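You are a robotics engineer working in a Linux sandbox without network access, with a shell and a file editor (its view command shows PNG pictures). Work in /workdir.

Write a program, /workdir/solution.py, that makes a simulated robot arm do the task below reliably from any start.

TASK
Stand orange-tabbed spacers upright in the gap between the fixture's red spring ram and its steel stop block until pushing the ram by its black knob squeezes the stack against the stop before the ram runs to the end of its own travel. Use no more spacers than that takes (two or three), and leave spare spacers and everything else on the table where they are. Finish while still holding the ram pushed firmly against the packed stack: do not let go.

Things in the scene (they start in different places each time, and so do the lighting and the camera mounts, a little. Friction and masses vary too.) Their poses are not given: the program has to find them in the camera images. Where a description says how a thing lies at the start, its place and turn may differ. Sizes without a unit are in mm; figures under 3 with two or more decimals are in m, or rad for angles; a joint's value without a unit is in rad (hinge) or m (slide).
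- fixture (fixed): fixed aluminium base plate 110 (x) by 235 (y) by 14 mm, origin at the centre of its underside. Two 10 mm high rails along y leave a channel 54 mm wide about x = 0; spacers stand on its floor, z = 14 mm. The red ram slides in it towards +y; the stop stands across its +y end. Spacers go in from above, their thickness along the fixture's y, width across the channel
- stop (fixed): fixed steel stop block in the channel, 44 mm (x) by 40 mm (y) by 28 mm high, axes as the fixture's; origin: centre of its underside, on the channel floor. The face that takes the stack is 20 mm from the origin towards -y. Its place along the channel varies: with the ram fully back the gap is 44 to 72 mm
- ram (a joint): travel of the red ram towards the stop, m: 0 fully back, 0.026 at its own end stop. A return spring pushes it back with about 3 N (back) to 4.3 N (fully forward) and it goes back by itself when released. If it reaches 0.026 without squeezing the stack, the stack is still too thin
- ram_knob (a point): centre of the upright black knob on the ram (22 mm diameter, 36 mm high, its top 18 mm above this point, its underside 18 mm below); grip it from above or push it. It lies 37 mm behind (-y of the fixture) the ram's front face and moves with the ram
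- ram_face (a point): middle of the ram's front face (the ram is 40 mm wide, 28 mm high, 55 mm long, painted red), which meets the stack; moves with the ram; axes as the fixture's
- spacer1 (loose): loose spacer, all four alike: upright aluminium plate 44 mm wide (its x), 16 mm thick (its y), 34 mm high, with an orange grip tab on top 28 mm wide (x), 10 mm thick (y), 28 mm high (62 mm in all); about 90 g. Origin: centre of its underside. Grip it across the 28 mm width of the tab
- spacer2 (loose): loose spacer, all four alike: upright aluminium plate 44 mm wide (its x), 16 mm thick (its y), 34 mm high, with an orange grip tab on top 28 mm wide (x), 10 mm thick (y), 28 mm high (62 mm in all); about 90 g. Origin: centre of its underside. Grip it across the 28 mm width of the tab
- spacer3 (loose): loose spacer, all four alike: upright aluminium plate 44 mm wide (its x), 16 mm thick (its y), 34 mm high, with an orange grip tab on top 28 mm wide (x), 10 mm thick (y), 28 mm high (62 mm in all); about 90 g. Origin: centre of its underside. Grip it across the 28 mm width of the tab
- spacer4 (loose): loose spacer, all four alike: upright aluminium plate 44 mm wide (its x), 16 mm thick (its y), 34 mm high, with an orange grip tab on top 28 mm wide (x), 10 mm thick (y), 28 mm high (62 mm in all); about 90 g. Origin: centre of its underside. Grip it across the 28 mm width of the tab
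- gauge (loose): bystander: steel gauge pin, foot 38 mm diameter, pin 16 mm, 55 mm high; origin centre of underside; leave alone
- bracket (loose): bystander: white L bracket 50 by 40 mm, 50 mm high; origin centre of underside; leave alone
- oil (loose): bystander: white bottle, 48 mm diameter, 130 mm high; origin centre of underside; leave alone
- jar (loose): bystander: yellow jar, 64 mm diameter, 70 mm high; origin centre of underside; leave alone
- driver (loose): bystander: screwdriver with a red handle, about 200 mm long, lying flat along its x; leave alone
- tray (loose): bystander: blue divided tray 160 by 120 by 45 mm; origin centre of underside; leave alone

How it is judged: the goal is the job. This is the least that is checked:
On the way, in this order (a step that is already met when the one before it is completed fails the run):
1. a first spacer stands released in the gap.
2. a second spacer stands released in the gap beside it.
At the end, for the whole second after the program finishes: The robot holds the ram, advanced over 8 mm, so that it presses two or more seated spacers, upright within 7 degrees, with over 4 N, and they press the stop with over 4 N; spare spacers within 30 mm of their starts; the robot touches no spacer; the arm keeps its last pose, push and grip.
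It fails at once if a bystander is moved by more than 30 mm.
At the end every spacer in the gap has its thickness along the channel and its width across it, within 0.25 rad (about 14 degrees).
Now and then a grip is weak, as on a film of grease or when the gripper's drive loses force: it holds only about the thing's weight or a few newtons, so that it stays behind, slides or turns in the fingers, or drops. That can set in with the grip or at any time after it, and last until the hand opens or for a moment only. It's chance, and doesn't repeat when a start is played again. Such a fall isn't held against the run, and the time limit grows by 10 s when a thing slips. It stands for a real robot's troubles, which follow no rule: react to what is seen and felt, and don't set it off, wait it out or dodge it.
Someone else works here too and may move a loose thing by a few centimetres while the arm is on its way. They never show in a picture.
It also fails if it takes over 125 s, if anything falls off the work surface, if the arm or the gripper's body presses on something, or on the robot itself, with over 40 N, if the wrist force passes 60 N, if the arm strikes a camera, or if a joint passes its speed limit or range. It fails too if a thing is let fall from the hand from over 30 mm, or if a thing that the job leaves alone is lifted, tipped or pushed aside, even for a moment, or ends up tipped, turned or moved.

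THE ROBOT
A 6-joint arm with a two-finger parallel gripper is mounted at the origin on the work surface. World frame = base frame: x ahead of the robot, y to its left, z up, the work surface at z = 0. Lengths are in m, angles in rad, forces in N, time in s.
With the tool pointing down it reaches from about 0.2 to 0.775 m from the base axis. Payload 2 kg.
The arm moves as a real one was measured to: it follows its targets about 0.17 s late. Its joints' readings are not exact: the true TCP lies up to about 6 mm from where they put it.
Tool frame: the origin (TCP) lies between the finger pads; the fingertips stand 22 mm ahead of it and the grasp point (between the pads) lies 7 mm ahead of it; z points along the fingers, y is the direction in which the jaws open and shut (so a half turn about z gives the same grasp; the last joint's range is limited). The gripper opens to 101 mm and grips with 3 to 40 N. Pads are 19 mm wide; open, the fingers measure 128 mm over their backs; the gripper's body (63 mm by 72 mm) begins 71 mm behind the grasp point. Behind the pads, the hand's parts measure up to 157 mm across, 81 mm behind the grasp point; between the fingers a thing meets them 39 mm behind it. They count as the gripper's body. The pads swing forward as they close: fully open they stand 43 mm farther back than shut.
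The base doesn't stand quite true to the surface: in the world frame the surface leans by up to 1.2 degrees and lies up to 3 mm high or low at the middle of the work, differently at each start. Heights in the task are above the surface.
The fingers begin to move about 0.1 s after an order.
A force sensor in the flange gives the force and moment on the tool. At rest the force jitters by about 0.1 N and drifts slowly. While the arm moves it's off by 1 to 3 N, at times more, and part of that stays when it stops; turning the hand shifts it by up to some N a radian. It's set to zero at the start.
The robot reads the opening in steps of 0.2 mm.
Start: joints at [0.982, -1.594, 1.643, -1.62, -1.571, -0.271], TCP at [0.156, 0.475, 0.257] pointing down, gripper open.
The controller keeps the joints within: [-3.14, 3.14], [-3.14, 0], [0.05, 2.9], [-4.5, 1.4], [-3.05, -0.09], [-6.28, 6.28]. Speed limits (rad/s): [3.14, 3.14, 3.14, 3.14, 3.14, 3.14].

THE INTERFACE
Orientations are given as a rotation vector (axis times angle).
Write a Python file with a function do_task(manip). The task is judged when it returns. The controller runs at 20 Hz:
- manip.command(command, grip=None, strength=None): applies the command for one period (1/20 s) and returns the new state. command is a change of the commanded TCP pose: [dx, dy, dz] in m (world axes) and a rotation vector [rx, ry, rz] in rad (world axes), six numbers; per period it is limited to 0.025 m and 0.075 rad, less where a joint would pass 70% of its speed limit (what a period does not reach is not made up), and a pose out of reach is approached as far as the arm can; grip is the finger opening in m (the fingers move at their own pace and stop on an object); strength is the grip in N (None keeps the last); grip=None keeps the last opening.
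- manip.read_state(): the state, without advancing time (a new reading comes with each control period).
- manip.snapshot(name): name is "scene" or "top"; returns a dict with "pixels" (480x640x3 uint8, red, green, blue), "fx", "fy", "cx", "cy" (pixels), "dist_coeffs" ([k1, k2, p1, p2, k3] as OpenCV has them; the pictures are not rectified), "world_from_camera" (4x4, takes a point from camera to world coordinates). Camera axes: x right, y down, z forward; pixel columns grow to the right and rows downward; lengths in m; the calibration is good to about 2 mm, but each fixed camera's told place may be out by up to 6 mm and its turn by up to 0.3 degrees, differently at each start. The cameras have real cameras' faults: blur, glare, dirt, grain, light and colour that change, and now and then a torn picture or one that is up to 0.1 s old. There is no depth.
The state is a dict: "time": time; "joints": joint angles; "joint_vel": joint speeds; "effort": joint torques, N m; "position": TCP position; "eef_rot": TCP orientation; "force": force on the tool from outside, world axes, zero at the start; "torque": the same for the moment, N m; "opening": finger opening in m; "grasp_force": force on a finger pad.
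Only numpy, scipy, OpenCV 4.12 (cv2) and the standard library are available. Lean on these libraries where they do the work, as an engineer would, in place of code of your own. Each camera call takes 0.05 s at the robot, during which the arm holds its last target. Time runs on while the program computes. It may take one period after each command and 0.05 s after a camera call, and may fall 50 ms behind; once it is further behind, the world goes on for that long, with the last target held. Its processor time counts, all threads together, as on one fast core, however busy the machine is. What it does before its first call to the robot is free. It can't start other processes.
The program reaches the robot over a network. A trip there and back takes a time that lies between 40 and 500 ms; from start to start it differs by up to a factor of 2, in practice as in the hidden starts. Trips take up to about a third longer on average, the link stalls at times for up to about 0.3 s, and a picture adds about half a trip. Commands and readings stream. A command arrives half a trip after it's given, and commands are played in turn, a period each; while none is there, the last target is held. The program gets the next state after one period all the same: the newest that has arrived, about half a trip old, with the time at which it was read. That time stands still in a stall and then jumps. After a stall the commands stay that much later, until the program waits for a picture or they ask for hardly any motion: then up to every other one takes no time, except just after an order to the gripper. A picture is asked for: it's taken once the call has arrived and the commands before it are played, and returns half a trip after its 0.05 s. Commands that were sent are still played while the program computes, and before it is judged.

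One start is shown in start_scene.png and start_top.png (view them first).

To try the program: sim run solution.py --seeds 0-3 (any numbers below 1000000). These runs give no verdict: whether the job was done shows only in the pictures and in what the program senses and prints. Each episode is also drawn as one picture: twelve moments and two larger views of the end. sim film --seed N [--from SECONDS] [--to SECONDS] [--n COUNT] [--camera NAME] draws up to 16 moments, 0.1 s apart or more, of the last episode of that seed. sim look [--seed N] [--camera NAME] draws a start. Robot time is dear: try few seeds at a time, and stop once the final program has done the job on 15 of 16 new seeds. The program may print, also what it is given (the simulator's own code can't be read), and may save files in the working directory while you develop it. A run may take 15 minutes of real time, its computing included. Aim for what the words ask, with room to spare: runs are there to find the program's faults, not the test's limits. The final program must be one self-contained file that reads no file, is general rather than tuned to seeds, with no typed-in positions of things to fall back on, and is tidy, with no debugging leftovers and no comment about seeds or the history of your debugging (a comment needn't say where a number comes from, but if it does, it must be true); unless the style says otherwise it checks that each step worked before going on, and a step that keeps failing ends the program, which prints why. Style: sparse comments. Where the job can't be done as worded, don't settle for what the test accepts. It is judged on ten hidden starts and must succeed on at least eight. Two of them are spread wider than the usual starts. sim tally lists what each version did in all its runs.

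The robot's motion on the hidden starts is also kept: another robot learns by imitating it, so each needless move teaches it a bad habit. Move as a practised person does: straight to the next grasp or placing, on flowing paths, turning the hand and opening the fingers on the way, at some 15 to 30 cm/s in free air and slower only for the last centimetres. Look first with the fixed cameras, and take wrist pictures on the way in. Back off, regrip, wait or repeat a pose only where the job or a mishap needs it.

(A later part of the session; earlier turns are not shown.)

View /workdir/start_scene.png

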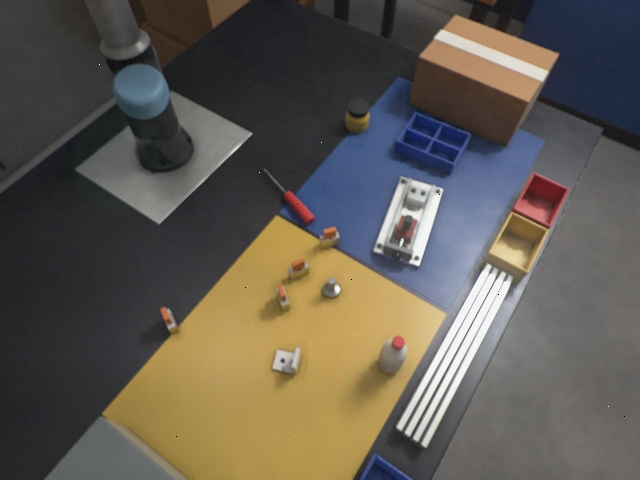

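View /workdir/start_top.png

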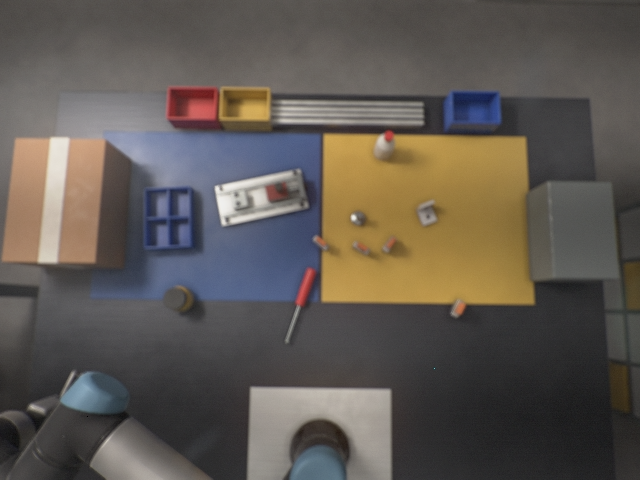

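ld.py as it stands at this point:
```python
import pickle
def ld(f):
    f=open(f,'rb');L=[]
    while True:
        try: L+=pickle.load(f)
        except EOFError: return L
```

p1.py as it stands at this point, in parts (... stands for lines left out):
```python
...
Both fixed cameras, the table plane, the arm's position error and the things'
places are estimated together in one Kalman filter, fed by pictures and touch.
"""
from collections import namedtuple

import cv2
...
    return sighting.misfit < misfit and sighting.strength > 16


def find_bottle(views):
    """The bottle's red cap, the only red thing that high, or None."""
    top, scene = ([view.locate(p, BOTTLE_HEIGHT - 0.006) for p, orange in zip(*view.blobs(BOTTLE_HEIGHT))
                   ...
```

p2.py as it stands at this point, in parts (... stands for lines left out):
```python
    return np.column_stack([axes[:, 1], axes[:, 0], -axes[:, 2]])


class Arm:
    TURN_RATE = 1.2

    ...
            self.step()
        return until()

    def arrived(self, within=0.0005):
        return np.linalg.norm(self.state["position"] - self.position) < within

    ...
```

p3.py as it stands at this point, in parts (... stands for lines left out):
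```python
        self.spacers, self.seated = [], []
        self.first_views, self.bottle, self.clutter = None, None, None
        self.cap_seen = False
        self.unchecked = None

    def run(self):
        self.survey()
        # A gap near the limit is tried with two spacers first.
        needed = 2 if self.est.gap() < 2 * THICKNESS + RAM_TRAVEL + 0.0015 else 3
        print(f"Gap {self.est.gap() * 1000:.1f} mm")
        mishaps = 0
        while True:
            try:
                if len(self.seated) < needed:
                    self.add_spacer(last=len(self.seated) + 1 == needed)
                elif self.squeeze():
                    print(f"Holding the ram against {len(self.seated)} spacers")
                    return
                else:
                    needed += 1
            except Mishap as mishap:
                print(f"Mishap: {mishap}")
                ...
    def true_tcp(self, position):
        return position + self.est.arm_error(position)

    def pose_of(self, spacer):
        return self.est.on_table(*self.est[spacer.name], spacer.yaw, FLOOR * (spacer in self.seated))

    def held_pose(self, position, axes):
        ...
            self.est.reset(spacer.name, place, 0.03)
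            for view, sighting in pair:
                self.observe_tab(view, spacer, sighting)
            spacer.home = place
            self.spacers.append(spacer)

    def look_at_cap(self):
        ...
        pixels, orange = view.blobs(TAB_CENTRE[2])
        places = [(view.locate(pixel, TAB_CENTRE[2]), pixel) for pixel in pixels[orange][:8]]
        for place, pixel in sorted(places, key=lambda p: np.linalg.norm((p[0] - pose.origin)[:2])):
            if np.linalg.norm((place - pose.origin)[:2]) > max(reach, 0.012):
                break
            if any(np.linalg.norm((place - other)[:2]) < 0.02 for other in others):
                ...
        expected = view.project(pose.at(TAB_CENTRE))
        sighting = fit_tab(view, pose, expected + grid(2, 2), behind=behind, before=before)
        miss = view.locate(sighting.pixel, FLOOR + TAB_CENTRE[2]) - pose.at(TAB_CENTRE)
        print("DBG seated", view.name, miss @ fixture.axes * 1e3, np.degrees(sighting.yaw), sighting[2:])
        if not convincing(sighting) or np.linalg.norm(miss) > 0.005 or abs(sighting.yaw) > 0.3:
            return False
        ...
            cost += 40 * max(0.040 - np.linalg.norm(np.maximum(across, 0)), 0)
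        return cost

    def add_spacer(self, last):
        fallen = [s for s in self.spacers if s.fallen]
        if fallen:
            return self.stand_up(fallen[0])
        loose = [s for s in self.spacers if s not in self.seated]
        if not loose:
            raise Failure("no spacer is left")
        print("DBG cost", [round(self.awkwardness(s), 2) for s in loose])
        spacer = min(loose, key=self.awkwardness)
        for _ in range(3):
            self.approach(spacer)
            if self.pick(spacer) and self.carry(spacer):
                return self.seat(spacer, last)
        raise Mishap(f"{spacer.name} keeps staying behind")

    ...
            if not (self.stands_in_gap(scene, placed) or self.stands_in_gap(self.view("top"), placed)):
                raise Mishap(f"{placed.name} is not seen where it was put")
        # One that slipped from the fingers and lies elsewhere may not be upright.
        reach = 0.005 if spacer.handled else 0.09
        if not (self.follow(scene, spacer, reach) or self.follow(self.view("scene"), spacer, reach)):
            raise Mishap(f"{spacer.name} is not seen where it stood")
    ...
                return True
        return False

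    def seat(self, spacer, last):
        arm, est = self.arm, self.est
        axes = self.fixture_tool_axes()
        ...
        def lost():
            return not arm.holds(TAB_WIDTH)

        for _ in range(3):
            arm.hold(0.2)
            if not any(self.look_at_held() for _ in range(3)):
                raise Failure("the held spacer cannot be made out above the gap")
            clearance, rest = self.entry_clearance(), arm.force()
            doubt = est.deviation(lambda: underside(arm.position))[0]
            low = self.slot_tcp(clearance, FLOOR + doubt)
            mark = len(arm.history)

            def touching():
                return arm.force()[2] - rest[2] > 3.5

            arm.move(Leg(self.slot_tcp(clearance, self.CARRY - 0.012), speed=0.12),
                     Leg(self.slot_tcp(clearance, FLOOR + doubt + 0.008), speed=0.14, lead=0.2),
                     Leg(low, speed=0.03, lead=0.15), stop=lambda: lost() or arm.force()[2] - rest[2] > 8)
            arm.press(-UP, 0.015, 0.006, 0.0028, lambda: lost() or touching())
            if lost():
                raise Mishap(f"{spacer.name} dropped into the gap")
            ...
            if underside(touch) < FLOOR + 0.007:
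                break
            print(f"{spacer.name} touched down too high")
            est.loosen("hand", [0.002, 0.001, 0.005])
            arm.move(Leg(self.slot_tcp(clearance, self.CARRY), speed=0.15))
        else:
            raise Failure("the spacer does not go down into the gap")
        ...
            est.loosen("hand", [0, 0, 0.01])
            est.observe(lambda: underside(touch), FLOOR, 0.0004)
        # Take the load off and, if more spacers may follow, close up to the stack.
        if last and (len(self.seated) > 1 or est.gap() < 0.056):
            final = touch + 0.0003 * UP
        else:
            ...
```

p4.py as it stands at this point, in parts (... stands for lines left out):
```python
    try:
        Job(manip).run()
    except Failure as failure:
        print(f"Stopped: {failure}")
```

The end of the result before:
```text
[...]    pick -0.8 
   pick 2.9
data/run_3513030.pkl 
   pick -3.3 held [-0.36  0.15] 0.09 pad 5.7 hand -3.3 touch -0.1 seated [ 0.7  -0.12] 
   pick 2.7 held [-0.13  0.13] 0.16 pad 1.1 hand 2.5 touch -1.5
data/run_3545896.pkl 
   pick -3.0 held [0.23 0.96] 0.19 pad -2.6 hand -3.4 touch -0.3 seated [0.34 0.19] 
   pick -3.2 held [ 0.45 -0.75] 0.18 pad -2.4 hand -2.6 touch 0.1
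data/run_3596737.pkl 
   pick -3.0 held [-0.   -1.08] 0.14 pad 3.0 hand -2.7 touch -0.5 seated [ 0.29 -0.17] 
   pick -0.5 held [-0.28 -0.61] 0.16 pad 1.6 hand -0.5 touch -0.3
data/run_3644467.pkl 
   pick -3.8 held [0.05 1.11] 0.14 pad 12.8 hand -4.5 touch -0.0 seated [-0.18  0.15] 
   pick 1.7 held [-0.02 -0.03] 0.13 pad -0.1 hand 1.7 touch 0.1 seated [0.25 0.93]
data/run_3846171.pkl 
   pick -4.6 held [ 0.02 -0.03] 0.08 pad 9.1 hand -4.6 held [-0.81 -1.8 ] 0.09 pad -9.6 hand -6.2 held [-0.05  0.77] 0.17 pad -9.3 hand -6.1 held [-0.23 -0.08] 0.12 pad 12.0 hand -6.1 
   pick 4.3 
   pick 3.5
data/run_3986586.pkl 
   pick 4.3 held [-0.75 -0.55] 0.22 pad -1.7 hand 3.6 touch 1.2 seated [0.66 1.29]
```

```bash
cd /workdir; sed -i 's/^ARM_BIAS = .*/ARM_BIAS = np.array([0.003, 0.0012, -0.0009])/; s/^CAP_OFFSET = .*/CAP_OFFSET = np.array([-0.005, 0.0, 0.354])/' p1.py
cat > vd.py <<'E'
from ld import ld
import sys,cv2,numpy as np
from p1 import *
rows=[]
for f in sys.argv[1:]:
    L=ld(f);e=Estimate();ims=[[],[]]
    for i,(k,a,r) in enumerate(L[:-1]):
        if k=='snap' and i>6 and np.linalg.norm(L[i+1][2]['position'][:2])<.32:
            u=View(a,r,e).project([.57,.02,0]);ims[a=='scene'].append(cv2.resize(cv2.getRectSubPix(r['pixels'][...,::-1].copy(),(220,160),tuple(u)),None,fx=2.8,fy=2.8,interpolation=cv2.INTER_CUBIC))
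    for q in ims: rows.append(np.hstack((q+[q[0]*0]*3)[:3]))
cv2.imwrite('a.png',np.vstack(rows))
E
python3 vd.py data/run_{3846171,3478180}.pkl
```

View /workdir/a.png

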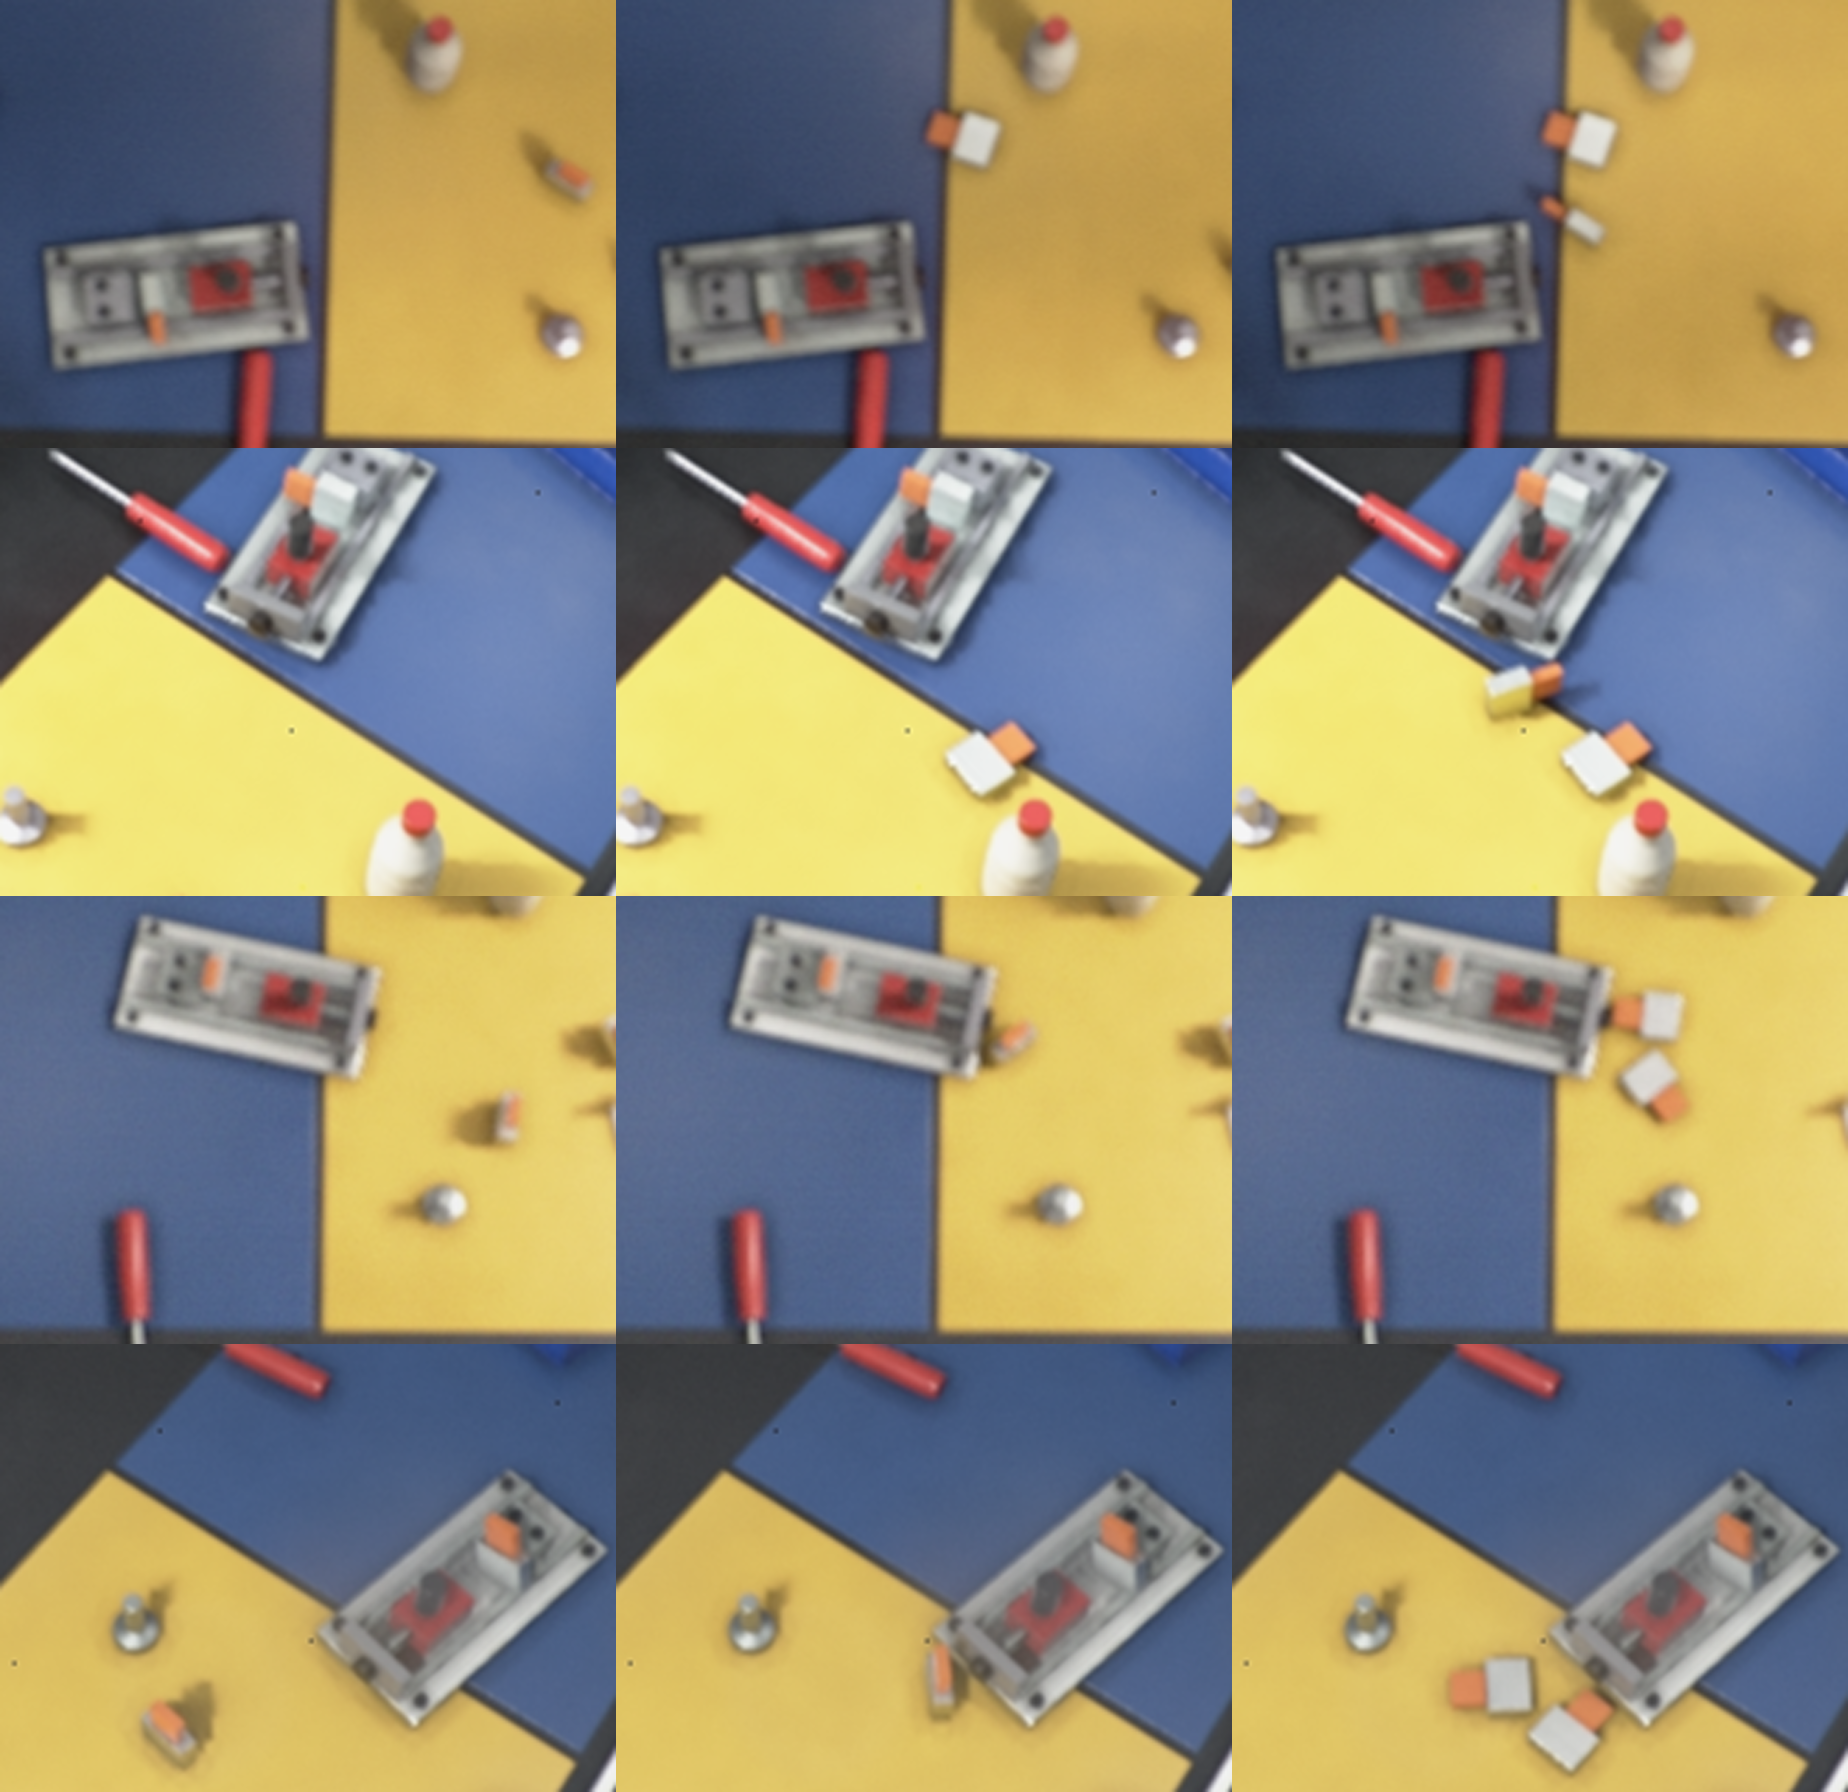

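```bash
cd /workdir; python3 - <<'E'
s=open('p1.py').read()
s=s.replace('''def find_bottle(views):''','''def paint(view, faces, margin):
    """Mask of a body's outline in a view, grown by `margin` pixels."""
    mask = np.zeros(view.orange.shape, np.uint8)
    hull = cv2.convexHull(np.rint(view.project(faces)).reshape(-1, 2).astype(np.int32))
    cv2.fillConvexPoly(mask, hull, 1)
    return cv2.dilate(mask, np.ones((2 * margin + 1,) * 2, np.uint8))


def triangulate_tabs(views, known):
    """Points where orange patches meet in both views, leaving out the tabs of the `known` poses."""
    rays = []
    for view in views:
        masked = copy.copy(view)
        hidden = sum((paint(view, pose.at(TAB), 1) for pose in known), np.zeros(view.orange.shape))
        masked.orange = np.where(hidden > 0, np.minimum(view.orange, 0), view.orange)
        pixels, orange = masked.blobs(0.03)
        rays.append([view.ray(pixel) for pixel in pixels[orange][:8]])
    a, b = (view.pose().origin for view in views)
    points = []
    for i, j in sorted(np.ndindex(len(rays[0]), len(rays[1])), key=sum):
        s, t = np.linalg.lstsq(np.column_stack([rays[0][i], -rays[1][j]]), b - a, rcond=None)[0]
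        p, q = a + s * rays[0][i], b + t * rays[1][j]
        if np.linalg.norm(p - q) < 0.011 and -0.012 < p[2] < 0.11:
            if all(np.linalg.norm(p - other) > 0.015 for other in points):
                points.append((p + q) / 2)
    return points


def fit_fallen(views, backgrounds, centre, known, table):
    """Full pose of a spacer whose tab is near `centre`, and how well it explains the orange."""
    size = 60
    windows = []
    for view, background in zip(views, backgrounds):
        corner = np.rint(view.project(centre)).astype(int) - size // 2
        picture, empty, orange = (
            cv2.getRectSubPix(image, (size, size), tuple(corner + (size - 1) / 2)).reshape(size * size, -1)
            for image in (view.rgb, background, view.orange))
        windows.append((view, corner, picture, empty, orange[:, 0]))
    near = [pose for pose in known if np.linalg.norm(pose.origin - centre) < 0.1]
    others = [pose.at(PLATE) for pose in near] + [pose.at(TAB) for pose in near]

    def pose_for(axes, p):
        axes = Rotation.from_rotvec(p[3:]).as_matrix() @ axes
        return Pose(centre + p[:3] - axes @ TAB_CENTRE, axes)

    def lowest(pose):
        return table.local(pose.at(np.vstack([PLATE, TAB])))[..., 2].min()

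    def match(pose):
        boxes = np.array(others + [pose.at(PLATE), pose.at(TAB)])
        residuals, strengths = [[3e5 * min(lowest(pose), 0)]], []
        for view, corner, picture, empty, orange in windows:
            order = np.argsort(-np.linalg.norm(boxes.mean((1, 2)) - view.pose().origin, axis=1))
            shares = coverage(view.project(boxes[order].reshape(-1, 4, 3)) - corner, size)[:, :, np.argsort(order)]
            whole = shares.sum(3)
            faces = shares[:, :, -2:].reshape(size, size, -1)
            layers = np.dstack([whole, 0.3 * faces[..., faces.any((0, 1))]])
            layers = cv2.GaussianBlur(layers, (0, 0), 1.2).reshape(size * size, -1)
            bare = 1 - layers[:, :len(boxes)].sum(1)
            for channel in range(3):
                design = np.column_stack([layers, bare * empty[:, channel] / 100])
                miss = design @ best_levels(design, picture[:, channel]) - picture[:, channel]
                residuals.append(miss / (1 + (miss / 20) ** 2) ** 0.25)
            design = np.column_stack([layers[:, len(near):2 * len(near)], layers[:, len(boxes) - 1], bare])
            levels = best_levels(design, orange)
            miss = design @ levels - orange
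            residuals.append(2.5 * miss / (1 + (miss / 20) ** 2) ** 0.25)
            strengths.append(levels[-2])
        return np.concatenate(residuals), min(strengths)

    def cost(pose):
        return np.square(match(pose)[0]).sum()

    leans = [("x", angle) for angle in (0, 30, 60, 90)] + [("y", angle) for angle in (40, 70, 90)]
    guesses = [table.axes @ rot_z(yaw) @ Rotation.from_euler(axis, angle, degrees=True).as_matrix()
               for axis, angle in leans for yaw in np.arange(0, 2 * np.pi if angle else np.pi, np.pi / 7)]
    starts = [(axes, np.array([0, 0, max(-lowest(pose_for(axes, np.zeros(6))), 0), 0, 0, 0])) for axes in guesses]
    starts = sorted((s for s in starts if s[1][2] < 0.012), key=lambda s: cost(pose_for(*s)))
    steps = np.array([0.0008] * 3 + [0.05] * 3)
    poses = [pose_for(axes, descend(lambda p: match(pose_for(axes, p))[0], start, steps, 5))
             for axes, start in starts[:2]]
    if not poses:
        return None, 0.0
    pose = min(poses, key=cost)
    return pose, match(pose)[1]


def find_bottle(views):''')
s=s.replace("from collections import","import copy\nfrom collections import")
open('p1.py','w').write(s)

s=open('p2.py').read()
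s=s.replace('''class Arm:''','''def within_reach(position, axes):
    """Whether the arm can take a tilted tool pose, clear of its wrist's singularity and of the table."""
    wrist = position - 0.311 * axes[:, 2]
    radius = np.hypot(*wrist[:2])
    if radius < 0.28:
        return False
    sideways = rot_z(np.arctan2(wrist[1], wrist[0]) - np.arcsin(0.133 / radius))[:, 1]
    back = np.cross(sideways, axes[:, 2])
    forearm_end = wrist + 0.1 * back / np.linalg.norm(back) - 0.133 * sideways
    stretch = np.linalg.norm(forearm_end - 0.163 * UP)
    return np.linalg.norm(back) > 0.55 and 0.26 < stretch < 0.78 and forearm_end[2] > 0.14


def hand_points(opening):
    """Points on the outside of the hand, in the tool frame."""
    tips = 0.022 - swing(opening)
    sections = [(tips, 0.0095, (0.0, 0.009)), (tips - 0.015, 0.0095, (0.0, 0.012)),
                (tips - 0.035, 0.012, (0.006, 0.020)), (tips - 0.055, 0.013, (0.01, 0.027))]
    fingers = [[x, side * (opening / 2 + y), z] for z, half, ys in sections
               for x in (-half, 0, half) for y in ys for side in (-1, 1)]
    body = [[x, y, z] for z in (-0.064, -0.09, -0.12, -0.16, -0.2, -0.25)
            for x in (-0.034, 0, 0.034) for y in (-0.038, -0.013, 0.013, 0.038)]
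    return np.array(fingers + body)


def swing(opening):
    """How much farther back than shut the pads stand."""
    return 0.055 - np.sqrt(0.055 ** 2 - (opening / 2 + 0.003) ** 2)


class Arm:''')
s=s.replace('''    def arrived(self''','''    def settle(self):
        """Wait for a free arm to stop, and make up for any motion that its limits have cut."""
        position, axes = self.position, self.rotation.as_matrix()
        self.hold(0.3)
        self.hold(2.0, self.still)
        rotation = Rotation.from_rotvec(self.state["eef_rot"])
        if not self.arrived(0.002) or (rotation * self.rotation.inv()).magnitude() > 0.02:
            self.position, self.rotation = np.array(self.state["position"]), rotation
            self.move(Leg(position, axes, 0.1))

    def arrived(self''')
open('p2.py','w').write(s)

s=open('p3.py').read()
s=s.replace('''        self.unchecked = None

    def run''','''        self.unchecked = None   # seated, but not yet seen standing
        self.needed = 2

    def run''')
s=s.replace("        needed = 2 if self.est","        self.needed = 2 if self.est").replace("< needed:","< self.needed:").replace("self.add_spacer(last=len(self.seated) + 1 == needed)","self.add_spacer()").replace("    needed += 1","    self.needed += 1")
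s=s.replace("def add_spacer(self, last)","def add_spacer(self)").replace("self.seat(spacer, last)","self.seat(spacer)").replace("def seat(self, spacer, last)","def seat(self, spacer)")
s=s.replace("if last and (len(self.seated) > 1 or est.gap() < 0.056):","if est.gap() < THICKNESS * (len(self.seated) + 1) + RAM_TRAVEL - 0.002:")
s=s.replace('''        fallen = [s for s in self.spacers if s.fallen]
        if fallen:
            return self.stand_up(fallen[0])
''','').replace('''                if len(self.seated) < self.needed:''','''                fallen = [spacer for spacer in self.spacers if spacer.fallen]
                if fallen:
                    self.retrieve(fallen[0])
                elif len(self.seated) < self.needed:''')
s=s.replace("reach = 0.005 if spacer.handled","reach = 0.02 if spacer.handled").replace("max(reach, 0.012)","reach + 0.007")
s=s.replace('''    def pose_of(self, spacer):
        return self.est''','''    def pose_of(self, spacer):
        return spacer.fallen or self.est''')
s=s.replace('''            spacer.home = place
''','''            spacer.home = self.pose_of(spacer)
''')
s=s.replace('''        for _ in range(3):
            arm.hold(0.2)
            if not any''','''        slow_from = FLOOR
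        for _ in range(3):
            arm.hold(0.2)
            if not any''')
s=s.replace('''            low = self.slot_tcp(clearance, FLOOR + doubt)
''','''            slow_from = max(slow_from, FLOOR + doubt)
''').replace("clearance, FLOOR + doubt + 0.008)","clearance, slow_from + 0.008)").replace("Leg(low, speed=0.03, lead=0.15), stop=","Leg(self.slot_tcp(clearance, slow_from), speed=0.03, lead=0.15),\n                     stop=")
s=s.replace("arm.press(-UP, 0.015, 0.006","arm.press(-UP, slow_from, 0.006")
s=s.replace('''            est.loosen("hand", [0.002, 0.001, 0.005])
''','''            first = next(s["position"] for s in arm.history[mark:] if s["force"][2] - rest[2] > 3)
            slow_from = min(underside(first) + 0.003, FLOOR + 0.04)
            est.loosen("hand", [0.003, 0.001, 0.002])
''')
open('p3.py','w').write(s)
E
cat > p4.py <<'E'

    # Mishaps

    def take_stock(self):
        """Draw back so that both cameras see the table, and find every spacer again."""
        arm = self.arm
        arm.release(self.OPEN)
        start = arm.position
        clear = np.append(start[:2] * 0.27 / np.linalg.norm(start[:2]), 0.2)
        self.travel(clear, self.fixture_tool_axes(), clear[2])
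        arm.settle()
        self.account_for_spacers([self.view("top"), self.view("scene")])

    def account_for_spacers(self, views):
        def unmoved(spacer):
            if spacer in self.seated:
                return any(self.stands_in_gap(view, spacer) for view in views)
            return not (spacer.handled or spacer.fallen) and any(
                self.follow(view, spacer, 0.005) for view in reversed(views))

        missing = [spacer for spacer in self.spacers if not unmoved(spacer)]
        self.seated = [spacer for spacer in self.seated if spacer not in missing]
        self.unchecked = None
        known = [self.pose_of(spacer) for spacer in self.spacers if spacer not in missing]
        backgrounds = []
        for first in self.first_views:
            gone = sum(paint(first, s.home.at(np.vstack([PLATE, TAB])), 3)
                       for s in self.spacers if s.handled or s in missing)
            picture = first.rgb.astype(np.uint8)
            backgrounds.append((cv2.inpaint(picture, gone, 3, cv2.INPAINT_TELEA) if np.any(gone) else picture)
                               .astype(np.float32))
        found = []
        for point in triangulate_tabs(views, known)[:len(missing) + 2]:
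            if len(found) == len(missing):
                break
            pose, strength = fit_fallen(views, backgrounds, point, known + found, self.est.on_table(0, 0))
            print("DBG fallen", point * 1e3, pose, strength)
            if strength > 14:
                found.append(pose)
        # A spare is near where it stood; one that was in the hand may be anywhere.
        for spacer in sorted(missing, key=lambda s: s.handled):
            found.sort(key=lambda pose: np.linalg.norm(pose.origin - self.pose_of(spacer).origin))
            if found and (spacer.handled or np.linalg.norm(found[0].origin - self.pose_of(spacer).origin) < 0.1):
                self.adopt(spacer, found.pop(0))
            else:
                print(f"Cannot find {spacer.name}; going on without it")
                self.spacers.remove(spacer)

    def adopt(self, spacer, pose):
        """Record a spacer found after a mishap as standing, seated or fallen."""
        fixture = self.est.fixture()
        tab = pose.at(TAB_CENTRE)
        x, y, z = fixture.local(tab) - TAB_CENTRE
        yaw = np.arctan2(pose.axes[1, 0], pose.axes[0, 0])
        upright = pose.axes[2, 2] > np.cos(0.2)
        room = y - THICKNESS / 2 - RAM_FACE
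        still_to_come = self.needed - len(self.seated) - 1
        seated = (upright and abs(z - FLOOR) < 0.005 and abs(x) < 0.007 and RAM_FACE < y < self.stack_face()
                  and abs(half_turn(yaw - self.est["fixture"][2])) < 0.2
                  and (still_to_come <= 0 or room > THICKNESS * still_to_come + 0.008))
        spacer.fallen = None if seated or (upright and abs(z) < 0.007) else pose
        spacer.yaw = self.wrist_yaw(yaw)
        self.est.reset(spacer.name, fixture.at([x, y, z])[:2], 0.0015)
        if seated:
            self.seated.append(spacer)
        print(f"Found {spacer.name} {'in the gap' if seated else 'fallen' if spacer.fallen else 'standing'}")

    def intrusion(self, points, ignore):
        """How deep points reach into the table, the fixture, other spacers and bystanders."""
        fixture = self.est.fixture()
        x, y, z = np.moveaxis(fixture.local(points), -1, 0)
        face = self.est["fixture"][3]
        blocks = [(0.056, -0.119, 0.119, FLOOR), (0.038, -0.119, 0.119, 0.024), (0.023, face - 0.001, face + 0.041, 0.045),
                  (0.021, -0.119, RAM_FACE + 0.001, 0.042), (0.036, -0.128, -0.098, 0.052),
                  (0.013, KNOB[1] - 0.013, KNOB[1] + 0.013, 0.079)]
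        height = np.max([top * ((abs(x) < half) & (low < y) & (y < high)) for half, low, high, top in blocks], 0)
        view = self.first_views[0]
        busy = sample(self.clutter, view.project(points * [1, 1, 0] + 0.03 * UP)) > 0.5
        busy &= (abs(x) > 0.068) | (abs(y) > 0.135)
        for spacer in self.spacers:
            busy &= np.linalg.norm((points - spacer.home.origin)[..., :2], axis=-1) > 0.036
        depth = np.maximum(height, 0.06 * busy) - z
        if self.bottle is not None:
            close = np.linalg.norm((points - self.bottle)[..., :2], axis=-1) < 0.04
            depth = np.maximum(depth, close * (BOTTLE_HEIGHT + 0.01) - z)
        for spacer in self.spacers:
            if spacer is not ignore:
                inside = [0.026, 0.012, 0.035] - np.abs(self.pose_of(spacer).local(points) - [0, 0, 0.031])
                depth = np.maximum(depth, inside.min(-1))
        return np.maximum(depth, 0).max(-1)

    def plan_grasp(self, spacer):
        """The best free grasp on a fallen spacer's tab, with the TCP's pose in the spacer's frame."""
        pose, heading = spacer.fallen, self.fixture_tool_axes()[:, 1]
        best, best_cost = None, np.inf
        for turn, width, across in ((0.0, TAB_WIDTH, 0.010), (np.pi / 2, 0.010, TAB_WIDTH)):
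            frame = rot_z(turn + np.pi * (pose.axes @ rot_z(turn)[:, 0] @ heading < 0))
            for lean, shallow, margin in itertools.product(
                    np.radians(np.arange(-75, 76, 7.5)), (0.0, 0.004, 0.009), (0.009, 0.006)):
                axes = frame @ Rotation.from_euler("x", lean).as_matrix() @ tool_axes(np.eye(3))
                depth = np.sin(lean) * (across / 2 - 0.004 - shallow)
                tips = frame @ [0, depth, 0.040 + 0.006 * abs(np.sin(lean)) + shallow * np.cos(lean) ** 2]
                grasp = Pose(tips - (0.022 - swing(width)) * axes[:, 2], axes)
                world = Pose(pose.at(grasp.origin), pose.axes @ axes)
                tilt = np.arccos(np.clip(-world.axes[2, 2], -1, 1))
                if shallow > across / 2 or tilt > np.radians(50) or not within_reach(*world):
                    continue
                points = world.at(np.vstack([hand_points(width + 2 * margin), hand_points(width)]))
                intrusion = self.intrusion(points, spacer)
                cost = (tilt ** 2 + 0.6 * lean ** 2 + 0.3 * (turn > 0 or abs(lean) > 0.01)
                        + 40 * shallow - 30 * margin + 300 * intrusion)
                if intrusion < 0.004 and cost < best_cost:
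                    best, best_cost = (grasp, width, width + 2 * margin), cost
        return best

    def plan_stand(self, spacer, grasp, opening):
        """A free place and turn for standing the held spacer on the table."""
        fixture, heading = self.est.fixture(), self.fixture_tool_axes()[:, 1]
        points = np.vstack([grasp.at(hand_points(opening + 0.02)),
                            [[x, y, 0.008] for x, y in grid(0.045, 0.015)]])
        places = spacer.home.origin[:2] + grid(0.24, 0.03)

        def detour(place):
            if not spacer.handled:
                return np.linalg.norm(place - spacer.home.origin[:2])
            return np.linalg.norm(place - spacer.fallen.origin[:2]) + np.linalg.norm(place - fixture.origin[:2])

        for place in sorted(places, key=detour):
            if 0.38 < place[0] < 0.68 and -0.42 < place[1] < fixture.origin[1]:
                poses = [self.est.on_table(*place, yaw) for yaw in np.arange(0, 2 * np.pi, np.pi / 6)]
                poses = [p for p in poses if p.axes @ grasp.axes[:, 1] @ heading > 0.1]
                intrusions = self.intrusion(np.array([p.at(points) for p in poses]), spacer)
                poses = [p for p, depth in zip(poses, intrusions)
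                         if depth == 0 and within_reach(p.at(grasp.origin), p.axes @ grasp.axes)]
                if poses:
                    return max(poses, key=lambda p: np.trace(p.axes.T @ spacer.fallen.axes))
        return None

    def retrieve(self, spacer):
        """Pick up a fallen spacer and seat it, or stand it on the table for a square grasp."""
        arm, est, pose = self.arm, self.est, spacer.fallen
        plan = self.plan_grasp(spacer)
        if plan:
            grasp, width, opening = plan
            square = width == TAB_WIDTH and grasp.axes[2, 2] < -0.999 and len(self.seated) < self.needed
            site = None if square else self.plan_stand(spacer, grasp, opening)
        if not plan or not (square or site):
            x, y, _ = est.fixture().local(pose.at([0, 0, 0.03]))
            if abs(x) < 0.05 and KNOB[1] - 0.03 < y < est["fixture"][3] + 0.02:
                raise Failure(f"{spacer.name} lies in the ram's way and cannot be gripped")
            print(f"Cannot get at {spacer.name}; going on without it")
            self.spacers.remove(spacer)
            return
        print("DBG retrieve", grasp, width, opening, site)
        target, axes = self.tcp_for(pose.at(grasp.origin)), pose.axes @ grasp.axes
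        before = target - 0.035 * axes[:, 2] + 0.015 * UP
        self.travel(before, axes, max(before[2], 0.15), grip=opening)
        arm.settle()
        rest = arm.force()
        arm.move(Leg(target - 0.012 * axes[:, 2], speed=0.06))
        arm.press(axes[:, 2], 0.012, 0.012, 0.004, lambda: np.linalg.norm(arm.force() - rest) > 8)
        if not arm.grasp(width, 30):
            arm.release(opening)
            arm.move(Leg(before, speed=0.1))
            raise Mishap(f"missed the fallen {spacer.name}")
        if square:
            est.reset("hand", -grasp.origin @ grasp.axes, [0.003, 0.0005, 0.003])
            spacer.handled, spacer.fallen = True, None
            arm.step(strength=20)
            if not self.carry(spacer):
                raise Mishap(f"{spacer.name} slid out again")
            self.seat(spacer)
        else:
            self.stand(spacer, site, grasp, width)

    def stand(self, spacer, site, grasp, width):
        arm = self.arm
        target, axes = self.tcp_for(site.at(grasp.origin)), site.axes @ grasp.axes
        start, closing = arm.position, axes[:, 1] + arm.rotation.as_matrix()[:, 1]
        midway = tool_axes(rot_z(np.arctan2(closing[1], closing[0])))
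        above, height = np.append(target[:2], 0.2), np.append(start[:2], 0.2)

        def lost():
            return not arm.holds(width)

        if not arm.move(Leg(height, speed=0.2), Leg((height + above) / 2, midway, lead=0.3), Leg(above, axes, lead=0.35),
                        Leg(target + 0.02 * UP, speed=0.2, lead=0.1), stop=lost):
            raise Mishap(f"{spacer.name} dropped again")
        arm.settle()
        rest = arm.force()
        arm.move(Leg(target + 0.008 * UP, speed=0.04))
        arm.press(-UP, 0.02, 0.007, 0.003, lambda: lost() or arm.force()[2] - rest[2] > 3)
        arm.move(Leg(arm.state["position"], speed=0.02))
        arm.release(width + 0.02)
        arm.hold(0.1)
        back = arm.position - 0.04 * axes[:, 2] + 0.02 * UP
        upright = tool_axes(rot_z(np.arctan2(axes[1, 1], axes[0, 1])))
        arm.move(Leg(back, speed=0.12), Leg(np.append(back[:2], 0.15), upright, lead=0.15))
        spacer.fallen, spacer.yaw = None, self.wrist_yaw(np.arctan2(site.axes[1, 0], site.axes[0, 0]))
        spacer.handled |= np.linalg.norm(site.origin - spacer.home.origin) > 0.02
        self.est.reset(spacer.name, site.origin[:2], 0.005)
        print(f"Stood {spacer.name} up again")


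def do_task(manip):
    try:
        Job(manip).run()
    except Failure as failure:
        print(f"Stopped: {failure}")
E
sed -i 's/^import copy/import copy\nimport itertools/' p1.py
cat > rd.py <<'E'
from ld import ld
import sys,time,builtins
exec(''.join(open('p%d.py'%i).read() for i in (1,2,3,4)))
np.set_printoptions(precision=2,suppress=True,linewidth=170)
_p=print
def print(*a):
    if not str(a[0]).startswith(('DBG look','DBG seated','DBG fallen')): _p(*a)
class M:
    def read_state(s): return dict(position=np.zeros(3),eef_rot=np.zeros(3),time=0)
ims=[]
for f in sys.argv[1:]:
    L=ld(f);sn=[i for i,x in enumerate(L) if x[0]=='snap'];pos=np.array(L[0][2]['position'])
    j=Job(M());it=iter([L[i][2] for i in sn]);j.view=lambda c:View(c,next(it),j.est);j.survey();e=j.est;vs=[]
    for i,(k,a,r) in enumerate(L[:-1]):
        if k=='cmd':
            pos=pos+a[0][:3]
            if a[1] is not None and abs(a[1]-.0145)<.001: min(j.spacers,key=lambda s:np.linalg.norm(j.pose_of(s).origin[:2]-pos[:2])).handled=True
        if k=='snap' and i>6 and np.linalg.norm(L[i+1][2]['position'][:2])<.32:
            vs.append(View(a,r,e))
            if len(vs)==2:
                t=time.process_time();j.account_for_spacers(vs);print('time',time.process_time()-t)
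                for s in j.spacers:
                    if not s.handled and not s.fallen: continue
                    P=j.pose_of(s);print(s.name,e.fixture().local(P.at(TAB_CENTRE))*1e3,np.degrees(np.arcsin(P.axes[2].clip(-1,1))))
                    if s.fallen:
                        t=time.process_time();g=j.plan_grasp(s)
                        if g: st=j.plan_stand(s,g[0],g[2]);print('  lean %.0f tilt %.0f'%(np.degrees(np.arccos(-g[0].axes[2,2])),np.degrees(np.arccos(-(P.axes@g[0].axes)[2,2]))),g[0].origin*1e3,g[1:],st and (st.origin,st.axes@g[0].axes[:,2]),round(time.process_time()-t,2))
                        else: print('  no grasp')
                    for v in vs:
                        u=np.rint(v.project(P.at([0,0,.03])));c=cv2.resize(cv2.getRectSubPix(v.rgb[...,::-1].copy(),(51,51),tuple(u)),None,fx=6,fy=6,interpolation=cv2.INTER_CUBIC).clip(0,255).astype(np.uint8)
                        for q in v.project(P.at(np.vstack([PLATE,TAB]))):
                            a_,b=q[2]-q[0],q[3]-q[1]
                            if a_[0]*b[1]<a_[1]*b[0]: cv2.polylines(c,[np.rint((q-u+25.5)*6-.5).astype(np.int32)],True,(0,255,0),1)
                        ims.append(c)
                vs=[]
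while len(ims)%6: ims.append(ims[0]*0)
cv2.imwrite('a.png',np.vstack([np.hstack(ims[i:i+6]) for i in range(0,len(ims),6)]))
E
OMP_NUM_THREADS=1 python3 rd.py data/run_{3846171,3478180}.pkl; mkdir -p keep; cp data/run_{3846171,3478180}.pkl keep/
```

View /workdir/a.png

```text
Found spacer 1 fallen
time 2.3576352829999996
spacer 1 [-32.27  16.96  36.35] [-87.81   1.28   1.86]
  no grasp
Found spacer 2 standing
Found spacer 1 fallen
Found spacer 3 fallen
time 5.364637414
spacer 1 [-32.18  16.82  36.75] [-87.48   1.59   2.03]
  lean 68 tilt 21 [-10.55   0.    53.74] (0.01, 0.022) (array([ 0.62,  0.12, -0.  ]), array([-0.  ,  0.92, -0.39])) 0.06
spacer 3 [ 139.17 -160.02   14.97] [ 1.54 84.5   5.3 ]
  no grasp
Found spacer 1 fallen
Found spacer 2 fallen
Found spacer 3 fallen
time 5.941873467999999
spacer 1 [-32.26  16.9   36.47] [-87.92   1.01   1.9 ]
  no grasp
spacer 2 [  58.8  -148.27   23.33] [-88.26   0.51  -1.74]
  no grasp
spacer 3 [ 139.58 -160.8     7.98] [-3.78 85.97  1.5 ]
  no grasp
Found spacer 3 fallen
time 2.0767802380000013
spacer 3 [ 0.14 30.82 65.47] [-22.17   5.02  67.21]
  lean 0 tilt 23 [ 0.    0.   59.31] (0.028, 0.046) (array([ 0.52,  0.05, -0.  ]), array([ 0.01, -0.01, -1.  ])) 0.16
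Found spacer 3 fallen
Found spacer 4 fallen
time 3.8955456459999986
spacer 3 [ 0.17 30.67 65.73] [-22.18   4.3   67.37]
  lean 0 tilt 23 [ 0.    0.   59.31] (0.028, 0.046) (array([ 0.52,  0.05, -0.  ]), array([ 0.01, -0.01, -1.  ])) 0.17
spacer 4 [ -16.98 -148.77   51.13] [-11.55  20.29  66.41]
  lean 0 tilt 24 [ 0.    0.   59.31] (0.028, 0.046) (array([ 0.6 , -0.08,  0.  ]), array([ 0.01, -0.01, -1.  ])) 0.2
Found spacer 2 fallen
Found spacer 3 fallen
Found spacer 4 fallen
time 5.318293497999999
spacer 2 [  14.59 -142.45    8.52] [-4.66 84.84  2.27]
  no grasp
spacer 3 [ 0.18 30.6  65.8 ] [-21.81   4.77  67.63]
  lean 0 tilt 22 [ 0.    0.   59.31] (0.028, 0.046) (array([ 0.52,  0.05, -0.  ]), array([ 0.01, -0.01, -1.  ])) 0.17
spacer 4 [ -62.88 -197.54    7.27] [-1.35 84.59 -5.27]
  lean 60 tilt 35 [ 0.   15.85 54.85] (0.028, 0.046) (array([ 0.57, -0.08, -0.  ]), array([-0.75, -0.44, -0.5 ])) 0.08
```

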